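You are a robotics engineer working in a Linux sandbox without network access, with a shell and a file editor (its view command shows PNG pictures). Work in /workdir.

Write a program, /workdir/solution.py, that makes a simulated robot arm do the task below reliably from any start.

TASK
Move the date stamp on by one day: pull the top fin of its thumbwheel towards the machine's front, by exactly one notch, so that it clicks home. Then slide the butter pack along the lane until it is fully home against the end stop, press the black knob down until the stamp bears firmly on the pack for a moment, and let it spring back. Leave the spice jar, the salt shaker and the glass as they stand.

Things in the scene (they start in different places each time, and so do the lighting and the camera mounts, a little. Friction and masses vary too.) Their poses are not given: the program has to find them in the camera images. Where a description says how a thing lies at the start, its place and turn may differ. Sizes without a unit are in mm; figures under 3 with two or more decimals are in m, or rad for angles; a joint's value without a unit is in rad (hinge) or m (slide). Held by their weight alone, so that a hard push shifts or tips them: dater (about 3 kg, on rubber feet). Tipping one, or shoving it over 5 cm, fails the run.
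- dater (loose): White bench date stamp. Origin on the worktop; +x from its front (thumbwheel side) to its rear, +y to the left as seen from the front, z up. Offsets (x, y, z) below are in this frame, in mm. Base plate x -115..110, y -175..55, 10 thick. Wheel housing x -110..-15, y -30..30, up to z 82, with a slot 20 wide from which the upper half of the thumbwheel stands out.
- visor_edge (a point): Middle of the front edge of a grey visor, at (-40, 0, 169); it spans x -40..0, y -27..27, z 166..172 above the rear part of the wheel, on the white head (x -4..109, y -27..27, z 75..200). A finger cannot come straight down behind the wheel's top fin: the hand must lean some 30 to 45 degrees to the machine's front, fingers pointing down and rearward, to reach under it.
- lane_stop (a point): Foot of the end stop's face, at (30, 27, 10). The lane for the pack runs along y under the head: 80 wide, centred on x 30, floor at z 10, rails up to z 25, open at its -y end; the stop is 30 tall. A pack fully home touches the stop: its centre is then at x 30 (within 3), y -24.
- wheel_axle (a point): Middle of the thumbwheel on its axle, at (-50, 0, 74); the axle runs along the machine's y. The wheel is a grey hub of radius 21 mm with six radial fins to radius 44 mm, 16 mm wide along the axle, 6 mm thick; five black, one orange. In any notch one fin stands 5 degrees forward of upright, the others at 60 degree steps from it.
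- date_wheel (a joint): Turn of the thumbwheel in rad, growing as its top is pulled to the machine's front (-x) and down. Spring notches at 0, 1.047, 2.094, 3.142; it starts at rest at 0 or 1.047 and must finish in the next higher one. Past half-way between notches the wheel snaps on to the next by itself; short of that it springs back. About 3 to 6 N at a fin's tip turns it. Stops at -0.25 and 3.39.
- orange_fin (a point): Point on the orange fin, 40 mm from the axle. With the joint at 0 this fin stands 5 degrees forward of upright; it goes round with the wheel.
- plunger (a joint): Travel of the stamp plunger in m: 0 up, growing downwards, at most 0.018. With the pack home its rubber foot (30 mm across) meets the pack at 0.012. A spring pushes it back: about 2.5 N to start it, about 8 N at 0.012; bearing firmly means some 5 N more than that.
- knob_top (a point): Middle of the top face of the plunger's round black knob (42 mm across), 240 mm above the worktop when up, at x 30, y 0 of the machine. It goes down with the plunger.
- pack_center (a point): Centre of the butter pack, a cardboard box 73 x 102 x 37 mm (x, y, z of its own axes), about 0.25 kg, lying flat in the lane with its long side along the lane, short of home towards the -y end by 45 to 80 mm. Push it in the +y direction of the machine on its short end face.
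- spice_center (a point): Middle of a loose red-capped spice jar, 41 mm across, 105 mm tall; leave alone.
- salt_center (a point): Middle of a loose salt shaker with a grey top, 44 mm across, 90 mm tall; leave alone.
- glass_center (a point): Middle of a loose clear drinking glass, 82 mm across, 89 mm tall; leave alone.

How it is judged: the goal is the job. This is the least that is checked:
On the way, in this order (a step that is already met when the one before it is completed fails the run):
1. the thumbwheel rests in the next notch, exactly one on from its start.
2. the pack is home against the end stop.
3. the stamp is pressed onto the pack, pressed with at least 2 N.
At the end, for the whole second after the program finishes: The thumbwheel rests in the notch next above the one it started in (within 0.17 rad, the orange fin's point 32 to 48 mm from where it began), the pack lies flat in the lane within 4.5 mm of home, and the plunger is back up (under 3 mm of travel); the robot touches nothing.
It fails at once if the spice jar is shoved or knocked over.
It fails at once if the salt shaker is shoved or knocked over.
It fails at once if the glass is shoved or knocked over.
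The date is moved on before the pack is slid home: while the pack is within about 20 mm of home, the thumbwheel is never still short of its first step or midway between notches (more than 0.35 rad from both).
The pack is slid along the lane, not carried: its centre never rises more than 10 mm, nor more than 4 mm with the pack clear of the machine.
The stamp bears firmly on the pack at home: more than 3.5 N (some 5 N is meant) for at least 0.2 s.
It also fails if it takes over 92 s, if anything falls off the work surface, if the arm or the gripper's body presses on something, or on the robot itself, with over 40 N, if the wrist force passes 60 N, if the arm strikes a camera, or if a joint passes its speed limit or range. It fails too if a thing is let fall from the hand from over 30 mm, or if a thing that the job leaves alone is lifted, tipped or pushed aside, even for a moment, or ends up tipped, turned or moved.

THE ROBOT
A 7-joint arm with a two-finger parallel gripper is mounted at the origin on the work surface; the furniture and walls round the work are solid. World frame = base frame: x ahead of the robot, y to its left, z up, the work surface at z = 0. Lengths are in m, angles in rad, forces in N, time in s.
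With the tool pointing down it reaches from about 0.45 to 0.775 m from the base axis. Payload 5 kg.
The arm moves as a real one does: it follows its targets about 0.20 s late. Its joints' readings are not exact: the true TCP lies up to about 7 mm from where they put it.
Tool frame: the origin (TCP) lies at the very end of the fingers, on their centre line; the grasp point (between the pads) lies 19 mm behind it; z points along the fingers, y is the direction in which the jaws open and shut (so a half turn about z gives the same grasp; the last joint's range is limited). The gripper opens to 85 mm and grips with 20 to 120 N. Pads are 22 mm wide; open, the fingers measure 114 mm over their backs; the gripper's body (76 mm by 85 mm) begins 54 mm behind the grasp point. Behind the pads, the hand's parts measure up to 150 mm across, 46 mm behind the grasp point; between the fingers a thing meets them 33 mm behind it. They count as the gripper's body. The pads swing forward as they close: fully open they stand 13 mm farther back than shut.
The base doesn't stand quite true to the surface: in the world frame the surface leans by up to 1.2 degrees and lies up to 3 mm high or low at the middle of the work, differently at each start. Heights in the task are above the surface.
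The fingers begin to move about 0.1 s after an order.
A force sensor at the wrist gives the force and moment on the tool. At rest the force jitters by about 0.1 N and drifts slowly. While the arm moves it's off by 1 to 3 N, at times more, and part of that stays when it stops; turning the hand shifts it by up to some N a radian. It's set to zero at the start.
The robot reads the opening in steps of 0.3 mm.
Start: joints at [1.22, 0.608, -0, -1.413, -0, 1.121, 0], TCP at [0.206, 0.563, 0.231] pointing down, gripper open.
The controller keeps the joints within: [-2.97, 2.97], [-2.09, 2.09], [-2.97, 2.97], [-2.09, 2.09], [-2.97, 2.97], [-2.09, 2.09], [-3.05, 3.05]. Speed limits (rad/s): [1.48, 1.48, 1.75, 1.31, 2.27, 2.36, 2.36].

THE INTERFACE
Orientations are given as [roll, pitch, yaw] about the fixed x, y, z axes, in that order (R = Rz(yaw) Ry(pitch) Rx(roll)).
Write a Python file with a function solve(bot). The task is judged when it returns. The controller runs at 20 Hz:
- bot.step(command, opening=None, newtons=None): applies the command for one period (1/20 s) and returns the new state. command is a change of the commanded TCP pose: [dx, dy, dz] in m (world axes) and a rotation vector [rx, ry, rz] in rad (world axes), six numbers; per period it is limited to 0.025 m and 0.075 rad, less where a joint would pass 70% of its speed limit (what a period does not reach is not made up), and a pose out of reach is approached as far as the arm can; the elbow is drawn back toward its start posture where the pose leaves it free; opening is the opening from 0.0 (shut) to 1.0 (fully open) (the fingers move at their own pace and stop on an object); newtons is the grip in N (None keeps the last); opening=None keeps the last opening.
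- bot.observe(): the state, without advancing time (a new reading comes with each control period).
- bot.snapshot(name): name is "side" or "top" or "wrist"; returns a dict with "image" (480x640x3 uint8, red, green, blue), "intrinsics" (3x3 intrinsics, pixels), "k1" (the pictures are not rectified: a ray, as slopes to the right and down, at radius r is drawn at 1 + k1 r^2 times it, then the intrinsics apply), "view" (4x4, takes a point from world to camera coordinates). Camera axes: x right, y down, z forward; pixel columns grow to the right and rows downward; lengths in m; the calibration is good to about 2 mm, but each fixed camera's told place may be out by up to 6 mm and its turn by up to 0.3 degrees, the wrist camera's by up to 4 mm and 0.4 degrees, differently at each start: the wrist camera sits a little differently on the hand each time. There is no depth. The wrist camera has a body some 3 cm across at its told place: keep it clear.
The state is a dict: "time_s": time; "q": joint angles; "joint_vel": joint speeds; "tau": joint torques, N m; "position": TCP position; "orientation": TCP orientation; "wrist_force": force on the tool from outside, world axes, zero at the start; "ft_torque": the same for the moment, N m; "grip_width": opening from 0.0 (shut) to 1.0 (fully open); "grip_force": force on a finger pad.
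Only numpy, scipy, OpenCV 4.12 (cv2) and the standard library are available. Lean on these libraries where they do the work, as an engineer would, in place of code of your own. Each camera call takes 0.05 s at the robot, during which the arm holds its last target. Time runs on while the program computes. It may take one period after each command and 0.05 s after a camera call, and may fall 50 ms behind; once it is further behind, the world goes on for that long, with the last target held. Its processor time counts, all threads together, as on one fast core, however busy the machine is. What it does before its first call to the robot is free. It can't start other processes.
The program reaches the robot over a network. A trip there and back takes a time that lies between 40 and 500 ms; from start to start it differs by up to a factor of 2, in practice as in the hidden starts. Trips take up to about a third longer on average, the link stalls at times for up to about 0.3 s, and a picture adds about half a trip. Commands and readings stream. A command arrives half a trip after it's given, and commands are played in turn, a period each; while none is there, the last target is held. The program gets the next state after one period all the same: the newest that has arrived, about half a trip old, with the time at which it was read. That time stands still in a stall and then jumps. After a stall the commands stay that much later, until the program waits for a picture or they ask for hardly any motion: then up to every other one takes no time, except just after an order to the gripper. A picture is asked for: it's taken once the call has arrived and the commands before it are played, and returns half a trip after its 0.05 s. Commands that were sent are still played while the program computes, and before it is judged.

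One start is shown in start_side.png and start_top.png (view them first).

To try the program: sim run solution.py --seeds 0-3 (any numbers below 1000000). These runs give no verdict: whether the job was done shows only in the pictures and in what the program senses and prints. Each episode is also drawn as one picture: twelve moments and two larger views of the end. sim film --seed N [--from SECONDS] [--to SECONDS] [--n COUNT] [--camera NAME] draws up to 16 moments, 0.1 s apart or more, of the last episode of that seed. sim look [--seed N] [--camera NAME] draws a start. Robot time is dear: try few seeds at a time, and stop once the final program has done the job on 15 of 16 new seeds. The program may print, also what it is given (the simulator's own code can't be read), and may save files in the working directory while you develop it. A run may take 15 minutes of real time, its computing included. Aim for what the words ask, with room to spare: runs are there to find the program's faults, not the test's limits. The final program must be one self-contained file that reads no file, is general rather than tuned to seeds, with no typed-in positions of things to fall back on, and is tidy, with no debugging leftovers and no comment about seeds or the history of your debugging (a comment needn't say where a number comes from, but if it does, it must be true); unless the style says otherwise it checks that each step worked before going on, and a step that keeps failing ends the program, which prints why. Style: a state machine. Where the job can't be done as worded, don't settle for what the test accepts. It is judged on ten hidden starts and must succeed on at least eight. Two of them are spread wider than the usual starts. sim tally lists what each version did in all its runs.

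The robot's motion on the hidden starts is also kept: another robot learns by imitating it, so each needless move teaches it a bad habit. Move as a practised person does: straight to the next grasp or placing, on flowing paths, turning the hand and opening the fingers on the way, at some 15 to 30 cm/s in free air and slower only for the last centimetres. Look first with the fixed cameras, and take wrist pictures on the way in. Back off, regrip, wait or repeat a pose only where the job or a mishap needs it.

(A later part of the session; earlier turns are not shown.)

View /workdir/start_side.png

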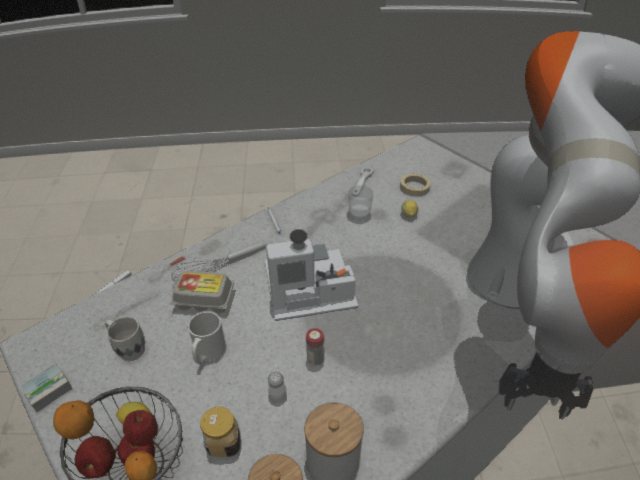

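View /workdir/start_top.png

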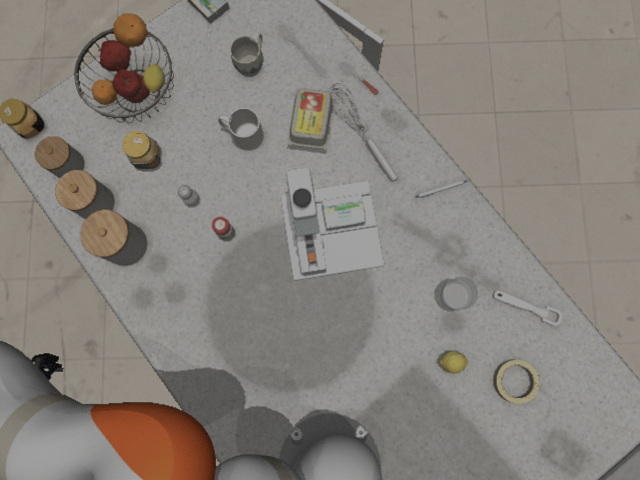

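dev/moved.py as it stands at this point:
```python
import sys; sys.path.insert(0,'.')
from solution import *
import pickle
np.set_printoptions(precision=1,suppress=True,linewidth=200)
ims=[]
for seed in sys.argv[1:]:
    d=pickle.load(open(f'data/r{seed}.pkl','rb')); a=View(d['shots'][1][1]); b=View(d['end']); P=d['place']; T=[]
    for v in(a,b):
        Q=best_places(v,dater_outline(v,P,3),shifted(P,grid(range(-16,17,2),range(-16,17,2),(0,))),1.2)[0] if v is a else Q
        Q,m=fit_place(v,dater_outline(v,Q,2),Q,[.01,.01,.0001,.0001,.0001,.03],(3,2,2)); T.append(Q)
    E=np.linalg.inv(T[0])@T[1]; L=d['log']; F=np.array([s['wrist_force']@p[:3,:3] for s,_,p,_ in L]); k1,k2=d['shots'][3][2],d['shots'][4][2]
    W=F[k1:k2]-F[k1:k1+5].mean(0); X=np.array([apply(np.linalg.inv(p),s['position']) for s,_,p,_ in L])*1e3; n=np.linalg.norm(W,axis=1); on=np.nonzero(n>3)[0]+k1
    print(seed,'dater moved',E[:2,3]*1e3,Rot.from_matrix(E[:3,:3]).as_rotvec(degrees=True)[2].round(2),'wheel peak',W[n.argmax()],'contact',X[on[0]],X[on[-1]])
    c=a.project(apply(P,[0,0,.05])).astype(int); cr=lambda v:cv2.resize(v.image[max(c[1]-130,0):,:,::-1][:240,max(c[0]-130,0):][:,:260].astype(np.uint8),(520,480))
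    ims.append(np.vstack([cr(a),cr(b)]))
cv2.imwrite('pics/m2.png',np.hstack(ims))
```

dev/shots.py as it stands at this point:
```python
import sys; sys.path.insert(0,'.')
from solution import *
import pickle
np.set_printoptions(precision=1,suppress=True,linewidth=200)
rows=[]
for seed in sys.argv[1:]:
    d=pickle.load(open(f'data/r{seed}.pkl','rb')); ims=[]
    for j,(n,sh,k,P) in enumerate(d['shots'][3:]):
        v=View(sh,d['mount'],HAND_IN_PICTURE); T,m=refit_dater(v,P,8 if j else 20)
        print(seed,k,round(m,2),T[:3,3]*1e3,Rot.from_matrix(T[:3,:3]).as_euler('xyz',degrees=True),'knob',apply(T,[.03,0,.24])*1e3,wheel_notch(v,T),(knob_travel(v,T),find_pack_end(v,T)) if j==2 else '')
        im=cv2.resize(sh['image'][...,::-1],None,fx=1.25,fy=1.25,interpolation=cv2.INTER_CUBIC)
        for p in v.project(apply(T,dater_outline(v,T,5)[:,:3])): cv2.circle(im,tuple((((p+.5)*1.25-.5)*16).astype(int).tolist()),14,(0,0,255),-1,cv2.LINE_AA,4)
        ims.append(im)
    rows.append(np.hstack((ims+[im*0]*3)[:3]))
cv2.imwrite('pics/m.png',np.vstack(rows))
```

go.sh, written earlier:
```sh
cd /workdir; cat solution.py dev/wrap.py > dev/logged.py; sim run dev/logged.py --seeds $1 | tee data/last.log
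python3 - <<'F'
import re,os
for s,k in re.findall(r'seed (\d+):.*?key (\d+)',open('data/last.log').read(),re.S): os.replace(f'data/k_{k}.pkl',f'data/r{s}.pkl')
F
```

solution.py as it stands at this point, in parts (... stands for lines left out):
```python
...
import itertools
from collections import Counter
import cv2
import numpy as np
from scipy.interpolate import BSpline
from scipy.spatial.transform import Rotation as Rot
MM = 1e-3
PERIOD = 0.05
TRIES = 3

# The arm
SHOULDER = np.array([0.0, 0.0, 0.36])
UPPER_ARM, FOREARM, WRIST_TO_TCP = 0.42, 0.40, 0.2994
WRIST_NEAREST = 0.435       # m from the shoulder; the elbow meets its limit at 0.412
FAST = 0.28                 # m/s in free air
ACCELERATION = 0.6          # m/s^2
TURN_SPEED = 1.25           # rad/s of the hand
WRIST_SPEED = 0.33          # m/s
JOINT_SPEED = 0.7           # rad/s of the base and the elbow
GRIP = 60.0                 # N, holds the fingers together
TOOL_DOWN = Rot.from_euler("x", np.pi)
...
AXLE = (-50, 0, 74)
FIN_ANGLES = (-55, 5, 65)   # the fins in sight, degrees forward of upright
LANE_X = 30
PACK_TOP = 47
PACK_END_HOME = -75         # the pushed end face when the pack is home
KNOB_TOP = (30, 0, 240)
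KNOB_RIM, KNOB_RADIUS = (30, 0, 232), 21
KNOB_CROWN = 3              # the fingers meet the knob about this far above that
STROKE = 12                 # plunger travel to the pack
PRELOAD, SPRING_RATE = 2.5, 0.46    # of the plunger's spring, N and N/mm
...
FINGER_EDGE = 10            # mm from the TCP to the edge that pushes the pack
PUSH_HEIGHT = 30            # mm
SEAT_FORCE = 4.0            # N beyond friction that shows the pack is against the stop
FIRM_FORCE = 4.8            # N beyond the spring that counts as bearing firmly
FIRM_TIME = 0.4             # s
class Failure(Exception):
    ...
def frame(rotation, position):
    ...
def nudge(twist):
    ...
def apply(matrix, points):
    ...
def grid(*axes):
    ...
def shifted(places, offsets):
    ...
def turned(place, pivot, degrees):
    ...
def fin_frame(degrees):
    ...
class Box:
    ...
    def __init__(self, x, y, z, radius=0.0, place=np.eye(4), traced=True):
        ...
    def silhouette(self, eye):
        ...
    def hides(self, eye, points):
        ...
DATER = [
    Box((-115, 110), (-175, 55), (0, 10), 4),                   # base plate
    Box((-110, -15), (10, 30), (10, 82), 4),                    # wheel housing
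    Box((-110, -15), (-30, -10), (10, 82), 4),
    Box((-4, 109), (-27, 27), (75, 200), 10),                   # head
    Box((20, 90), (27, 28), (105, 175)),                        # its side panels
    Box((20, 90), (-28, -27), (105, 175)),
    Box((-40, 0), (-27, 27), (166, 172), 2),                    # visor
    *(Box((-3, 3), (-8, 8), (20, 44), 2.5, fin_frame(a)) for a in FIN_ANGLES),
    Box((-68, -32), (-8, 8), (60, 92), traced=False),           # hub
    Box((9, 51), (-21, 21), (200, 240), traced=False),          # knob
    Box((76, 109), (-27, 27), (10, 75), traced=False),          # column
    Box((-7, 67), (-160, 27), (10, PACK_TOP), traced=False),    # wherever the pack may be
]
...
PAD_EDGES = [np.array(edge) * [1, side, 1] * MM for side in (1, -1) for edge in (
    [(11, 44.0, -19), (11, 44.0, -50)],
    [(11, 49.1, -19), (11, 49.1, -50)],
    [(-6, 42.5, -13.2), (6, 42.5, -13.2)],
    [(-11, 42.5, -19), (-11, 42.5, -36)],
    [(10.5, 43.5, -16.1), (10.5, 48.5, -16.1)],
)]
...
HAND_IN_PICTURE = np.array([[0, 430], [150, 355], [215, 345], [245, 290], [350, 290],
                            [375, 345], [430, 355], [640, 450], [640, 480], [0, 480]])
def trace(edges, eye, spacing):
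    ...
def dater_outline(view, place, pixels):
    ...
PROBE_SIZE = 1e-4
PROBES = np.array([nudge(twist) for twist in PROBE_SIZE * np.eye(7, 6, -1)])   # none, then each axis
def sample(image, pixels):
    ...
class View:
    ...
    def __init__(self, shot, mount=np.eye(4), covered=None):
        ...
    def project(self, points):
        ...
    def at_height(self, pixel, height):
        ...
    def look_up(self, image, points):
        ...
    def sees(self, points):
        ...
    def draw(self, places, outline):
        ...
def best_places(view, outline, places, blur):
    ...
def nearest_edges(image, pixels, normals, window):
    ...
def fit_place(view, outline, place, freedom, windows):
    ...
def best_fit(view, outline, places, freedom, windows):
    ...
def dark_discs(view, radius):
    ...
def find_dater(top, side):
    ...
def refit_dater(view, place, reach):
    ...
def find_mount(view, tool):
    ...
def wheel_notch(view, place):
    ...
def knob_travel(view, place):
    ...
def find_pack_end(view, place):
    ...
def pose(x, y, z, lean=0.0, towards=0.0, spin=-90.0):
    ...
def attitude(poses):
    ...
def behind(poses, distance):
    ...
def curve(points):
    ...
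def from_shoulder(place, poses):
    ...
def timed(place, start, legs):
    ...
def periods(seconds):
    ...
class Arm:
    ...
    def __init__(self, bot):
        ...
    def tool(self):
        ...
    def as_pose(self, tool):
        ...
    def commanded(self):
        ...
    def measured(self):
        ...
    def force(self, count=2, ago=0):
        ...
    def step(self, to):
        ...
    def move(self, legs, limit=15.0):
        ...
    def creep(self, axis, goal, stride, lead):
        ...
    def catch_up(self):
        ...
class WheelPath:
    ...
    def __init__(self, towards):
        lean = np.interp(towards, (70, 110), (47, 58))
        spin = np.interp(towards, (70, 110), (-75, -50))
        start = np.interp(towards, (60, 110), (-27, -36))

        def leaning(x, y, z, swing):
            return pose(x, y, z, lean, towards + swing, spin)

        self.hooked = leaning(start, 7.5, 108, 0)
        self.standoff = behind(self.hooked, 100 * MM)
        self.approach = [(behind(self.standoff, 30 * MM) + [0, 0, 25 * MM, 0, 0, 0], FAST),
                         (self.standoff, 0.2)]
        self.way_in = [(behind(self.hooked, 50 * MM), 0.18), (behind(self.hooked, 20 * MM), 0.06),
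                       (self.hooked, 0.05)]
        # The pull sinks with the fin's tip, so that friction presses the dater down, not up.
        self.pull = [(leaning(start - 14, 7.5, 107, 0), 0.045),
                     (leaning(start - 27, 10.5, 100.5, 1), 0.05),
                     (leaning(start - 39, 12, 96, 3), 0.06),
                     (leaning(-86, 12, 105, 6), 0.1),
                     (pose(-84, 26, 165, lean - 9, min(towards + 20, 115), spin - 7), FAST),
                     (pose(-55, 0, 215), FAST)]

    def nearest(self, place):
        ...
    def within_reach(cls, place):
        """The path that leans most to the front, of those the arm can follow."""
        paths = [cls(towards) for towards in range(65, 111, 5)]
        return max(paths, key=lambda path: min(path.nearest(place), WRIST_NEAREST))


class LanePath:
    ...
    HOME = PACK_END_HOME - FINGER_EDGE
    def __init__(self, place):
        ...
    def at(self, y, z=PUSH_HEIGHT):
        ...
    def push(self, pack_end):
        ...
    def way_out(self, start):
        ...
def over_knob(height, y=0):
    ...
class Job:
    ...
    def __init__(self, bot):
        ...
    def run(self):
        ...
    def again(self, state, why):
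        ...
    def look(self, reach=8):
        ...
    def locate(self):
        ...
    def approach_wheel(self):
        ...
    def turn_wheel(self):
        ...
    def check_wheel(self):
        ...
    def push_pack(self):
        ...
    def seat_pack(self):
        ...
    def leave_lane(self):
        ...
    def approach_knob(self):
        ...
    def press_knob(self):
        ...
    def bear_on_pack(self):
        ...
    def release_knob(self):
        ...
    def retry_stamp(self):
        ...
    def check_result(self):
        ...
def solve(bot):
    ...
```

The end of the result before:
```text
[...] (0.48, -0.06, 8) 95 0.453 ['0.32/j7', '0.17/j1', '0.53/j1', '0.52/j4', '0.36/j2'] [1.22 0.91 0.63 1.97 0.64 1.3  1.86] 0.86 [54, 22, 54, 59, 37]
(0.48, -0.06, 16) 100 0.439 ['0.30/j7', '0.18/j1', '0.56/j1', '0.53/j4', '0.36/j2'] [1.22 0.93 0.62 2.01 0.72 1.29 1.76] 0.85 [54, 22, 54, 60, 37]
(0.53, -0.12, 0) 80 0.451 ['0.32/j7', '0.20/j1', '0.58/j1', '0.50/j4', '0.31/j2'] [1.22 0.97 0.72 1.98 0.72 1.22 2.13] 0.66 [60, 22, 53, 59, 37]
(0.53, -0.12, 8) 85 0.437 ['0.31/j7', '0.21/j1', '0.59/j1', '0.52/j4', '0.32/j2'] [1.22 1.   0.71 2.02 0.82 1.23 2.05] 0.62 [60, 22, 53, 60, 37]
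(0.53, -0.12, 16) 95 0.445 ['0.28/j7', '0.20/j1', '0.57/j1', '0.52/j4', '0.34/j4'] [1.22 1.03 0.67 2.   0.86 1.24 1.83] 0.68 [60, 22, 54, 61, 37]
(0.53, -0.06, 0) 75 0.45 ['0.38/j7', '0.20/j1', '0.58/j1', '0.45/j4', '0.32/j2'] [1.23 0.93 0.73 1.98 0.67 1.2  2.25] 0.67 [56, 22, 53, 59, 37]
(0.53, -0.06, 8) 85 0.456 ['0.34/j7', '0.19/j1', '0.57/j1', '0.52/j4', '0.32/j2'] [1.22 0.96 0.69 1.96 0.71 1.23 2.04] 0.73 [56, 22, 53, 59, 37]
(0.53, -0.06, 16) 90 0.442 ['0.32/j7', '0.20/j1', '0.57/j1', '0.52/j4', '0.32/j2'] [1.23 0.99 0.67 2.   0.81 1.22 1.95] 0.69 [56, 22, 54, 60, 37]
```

```bash
cd /workdir; python3 - <<'E'
s=open('solution.py').read()
s=s.replace("(70, 110), (47, 58))","(70, 100), (47, 53))").replace("(70, 110), (-75, -50))","(70, 100), (-75, -58))")
s=s.replace("WRIST_NEAREST = 0.435       # m from the shoulder; the elbow meets its limit at 0.412\n","WRIST_LIMIT = 0.412         # m from the shoulder, with the elbow at the end of its range\nWRIST_EASY = 0.435\n")
s=s.replace('''        return max(paths, key=lambda path: min(path.nearest(place), WRIST_NEAREST))''','''        best = max(paths, key=lambda path: min(path.nearest(place), WRIST_EASY))
        if best.nearest(place) < WRIST_LIMIT:
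            raise Failure("the wheel is too near the robot's base to be reached")
        return best''')
open('solution.py','w').write(s)
E
export OMP_NUM_THREADS=1 OPENBLAS_NUM_THREADS=1; python3 dev/t3.py | tail -18; cat solution.py dev/wrap.py - > dev/knobdown.py <<'E'
_rel=Job.release_knob
def _r(self):
    v=View(self.bot.b.snapshot('wrist'),self.mount,HAND_IN_PICTURE); print('pressed-down reading',knob_travel(v,self.arm.place)); _rel(self)
Job.release_knob=_r
E
sim run dev/knobdown.py --seeds 115 | tee data/last.log; mv data/k_*.pkl data/r115.pkl; for s in 130 179 139; do sh dev/go.sh $s; done; python3 dev/moved.py 115 130 179 139; python3 dev/shots.py 115 130 179 139
```

View /workdir/pics/m2.png

View /workdir/pics/m.png

```text
90 (0, 0, 0) 48.5 {'body': 6.3, 'hub': 4.2, 'gap': 5.0, 'rear': 10.1, 'low': 111.3}
90 (2, 0, 0) 47.5 {'body': 4.9, 'hub': 4.0, 'gap': 6.5, 'rear': 9.1, 'low': 111.3}
90 (0, -2, 2) 49.75 {'body': 5.3, 'hub': 4.2, 'gap': 3.8, 'rear': 10.5, 'low': 113.3}
90 (0, -2, -2) 54.5 {'body': 4.3, 'hub': 1.5, 'gap': 3.6, 'rear': 7.7, 'low': 109.3}
90 (0, 3, 3) 38.75 {'body': 7.9, 'hub': 8.4, 'gap': 7.6, 'rear': 13.7, 'low': 113.7}
90 (0, 4, 0) 40.5 {'body': 6.3, 'hub': 7.1, 'gap': 7.7, 'rear': 12.0, 'low': 109.6}
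100 (0, 0, 0) 47.75 {'body': 5.7, 'hub': 3.4, 'gap': 5.4, 'rear': 10.3, 'low': 103.9}
100 (2, 0, 0) 46.0 {'body': 4.1, 'hub': 3.0, 'gap': 6.7, 'rear': 9.3, 'low': 103.9}
100 (0, -2, 2) 48.75 {'body': 4.0, 'hub': 3.8, 'gap': 4.0, 'rear': 10.8, 'low': 106.5}
100 (0, -2, -2) 53.0 {'body': 4.1, 'hub': 0.7, 'gap': 3.8, 'rear': 7.7, 'low': 102.5}
100 (0, 3, 3) 36.75 {'body': 7.2, 'hub': 7.5, 'gap': 7.9, 'rear': 13.6, 'low': 106.2}
100 (0, 4, 0) 39.75 {'body': 6.1, 'hub': 5.8, 'gap': 8.4, 'rear': 11.5, 'low': 103.2}
110 (0, 0, 0) 47.0 {'body': 1.8, 'hub': 2.8, 'gap': 5.0, 'rear': 8.3, 'low': 102.1}
110 (2, 0, 0) 46.0 {'body': 1.3, 'hub': 2.3, 'gap': 6.4, 'rear': 7.6, 'low': 102.1}
110 (0, -2, 2) 48.0 {'body': -0.6, 'hub': 3.8, 'gap': 3.7, 'rear': 9.1, 'low': 104.6}
110 (0, -2, -2) 52.75 {'body': -0.0, 'hub': 0.3, 'gap': 3.4, 'rear': 5.8, 'low': 100.6}
110 (0, 3, 3) 39.75 {'body': 2.8, 'hub': 6.7, 'gap': 7.4, 'rear': 12.2, 'low': 104.6}
110 (0, 4, 0) 40.75 {'body': 4.7, 'hub': 4.5, 'gap': 7.9, 'rear': 11.0, 'low': 101.6}
seed 115: ran (20.18 s, 0.16 s of it while the program computed)
  peaks (forces smoothed over 0.04 s; joint_speed as a share of its limit): {'wrist_N': 20.68, 'joint_speed': 0.5}
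  printed:
    the wheel went from notch 0 to notch 1
    the pack met the stop -1.2 mm before the picture said it would
    the stamp bore on the pack with 11.9 N
    pressed-down reading 10.0
    done: pack's end at y -72.5 mm, knob 1.0 mm down
    key 10459
seed 115 drawn, picture: /workdir/pics/film_23_115.png
1 run
seed 130: ran (19.28 s, 0.17 s of it while the program computed)
  peaks (forces smoothed over 0.04 s; joint_speed as a share of its limit): {'wrist_N': 16.28, 'joint_speed': 0.56}
  printed:
    the wheel went from notch 1 to notch 2
    the pack met the stop +0.1 mm before the picture said it would
    the stamp bore on the pack with 8.2 N
    done: pack's end at y -73.5 mm, knob -4.0 mm down
    key 5714
seed 130 drawn, picture: /workdir/pics/film_24_130.png
1 run
seed 179: ran (19.31 s, 0.15 s of it while the program computed)
  peaks (forces smoothed over 0.04 s; joint_speed as a share of its limit): {'wrist_N': 15.91, 'joint_speed': 0.44}
  printed:
    the wheel went from notch 1 to notch 2
    the pack met the stop +0.9 mm before the picture said it would
    the stamp bore on the pack with 7.2 N
    done: pack's end at y -73.5 mm, knob -4.0 mm down
    key 3539
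seed 179 drawn, picture: /workdir/pics/film_25_179.png
1 run
seed 139: ran (18.93 s, 0.19 s of it while the program computed)
  peaks (forces smoothed over 0.04 s; joint_speed as a share of its limit): {'wrist_N': 19.39, 'joint_speed': 0.44}
  printed:
    the wheel went from notch 1 to notch 2
    the pack met the stop +0.4 mm before the picture said it would
    the stamp bore on the pack with 10.7 N
    done: pack's end at y -73.5 mm, knob 0.5 mm down
    key 2979
seed 139 drawn, picture: /workdir/pics/film_26_139.png
1 run
115 dater moved [0. 0.] 0.13 wheel peak [8.6 2.7 5.8] contact [-44.7   8.1 106.4] [-64.5  11.1  99.1]
130 dater moved [-0.1 -0.3] -0.12 wheel peak [ 6.6 -0.7  5.2] contact [-39.3   7.9 107. ] [-59.4  10.7  99.9]
179 dater moved [ 0.1 -0.6] 0.09 wheel peak [ 7.  -2.4  5. ] contact [-38.2   7.9 106.8] [-55.6  10.4 100.5]
139 dater moved [-0.   0.2] -0.15 wheel peak [ 6.6 -2.5  4.9] contact [-36.9   7.8 107. ] [-56.8  10.6 100. ]
115 54 0.75 [481.4 -62.1   2.6] [-1.6 -0.8  6.7] knob [507.3 -52.5 242.9] 0 
115 130 0.83 [479.9 -61.2   0.7] [-0.6 -0.1  6.2] knob [509.2 -55.5 240.7] 1 
115 322 0.78 [479.5 -61.3   2. ] [-0.7 -0.1  6.3] knob [508.8 -55.  242. ] 1 (np.float64(1.0), np.float64(-72.5))
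130 56 0.78 [505.5 -89.5   4.9] [ 0.6 -0.8 -2.5] knob [532.2 -93.  245.2] 1 
130 132 0.75 [504.3 -90.5   1.1] [ 0.4 -0.2 -2.8] knob [533.3 -93.6 241.2] 2 
130 320 0.76 [502.9 -90.2   1.5] [ 0.9 -0.2 -2.7] knob [532.  -95.2 241.5] 2 (np.float64(-4.0), np.float64(-73.5))
179 57 0.83 [610.6 217.8  -2.4] [-0.5 -0.1 -9.2] knob [640.2 215.  237.6] 1 
179 133 0.78 [609.3 217.9  -5.3] [-0.4  0.5 -9.4] knob [641.  214.2 234.4] 2 
179 315 0.73 [607.8 218.   -4.7] [-0.3  0.6 -9.2] knob [640.2 213.9 234.9] 2 (np.float64(-4.0), np.float64(-73.5))
139 57 0.9 [472.4 166.1   7. ] [  0.7   0.2 -10.3] knob [502.1 157.9 246.9] 1 
139 132 0.79 [471.5 164.6   4.9] [  0.4   0.7 -10.6] knob [503.4 157.1 244.5] 2 
139 306 0.83 [471.1 164.8   5.1] [  0.3   0.8 -10.6] knob [503.8 157.2 244.6] 2 (np.float64(0.49999999999999956), np.float64(-73.5))
```

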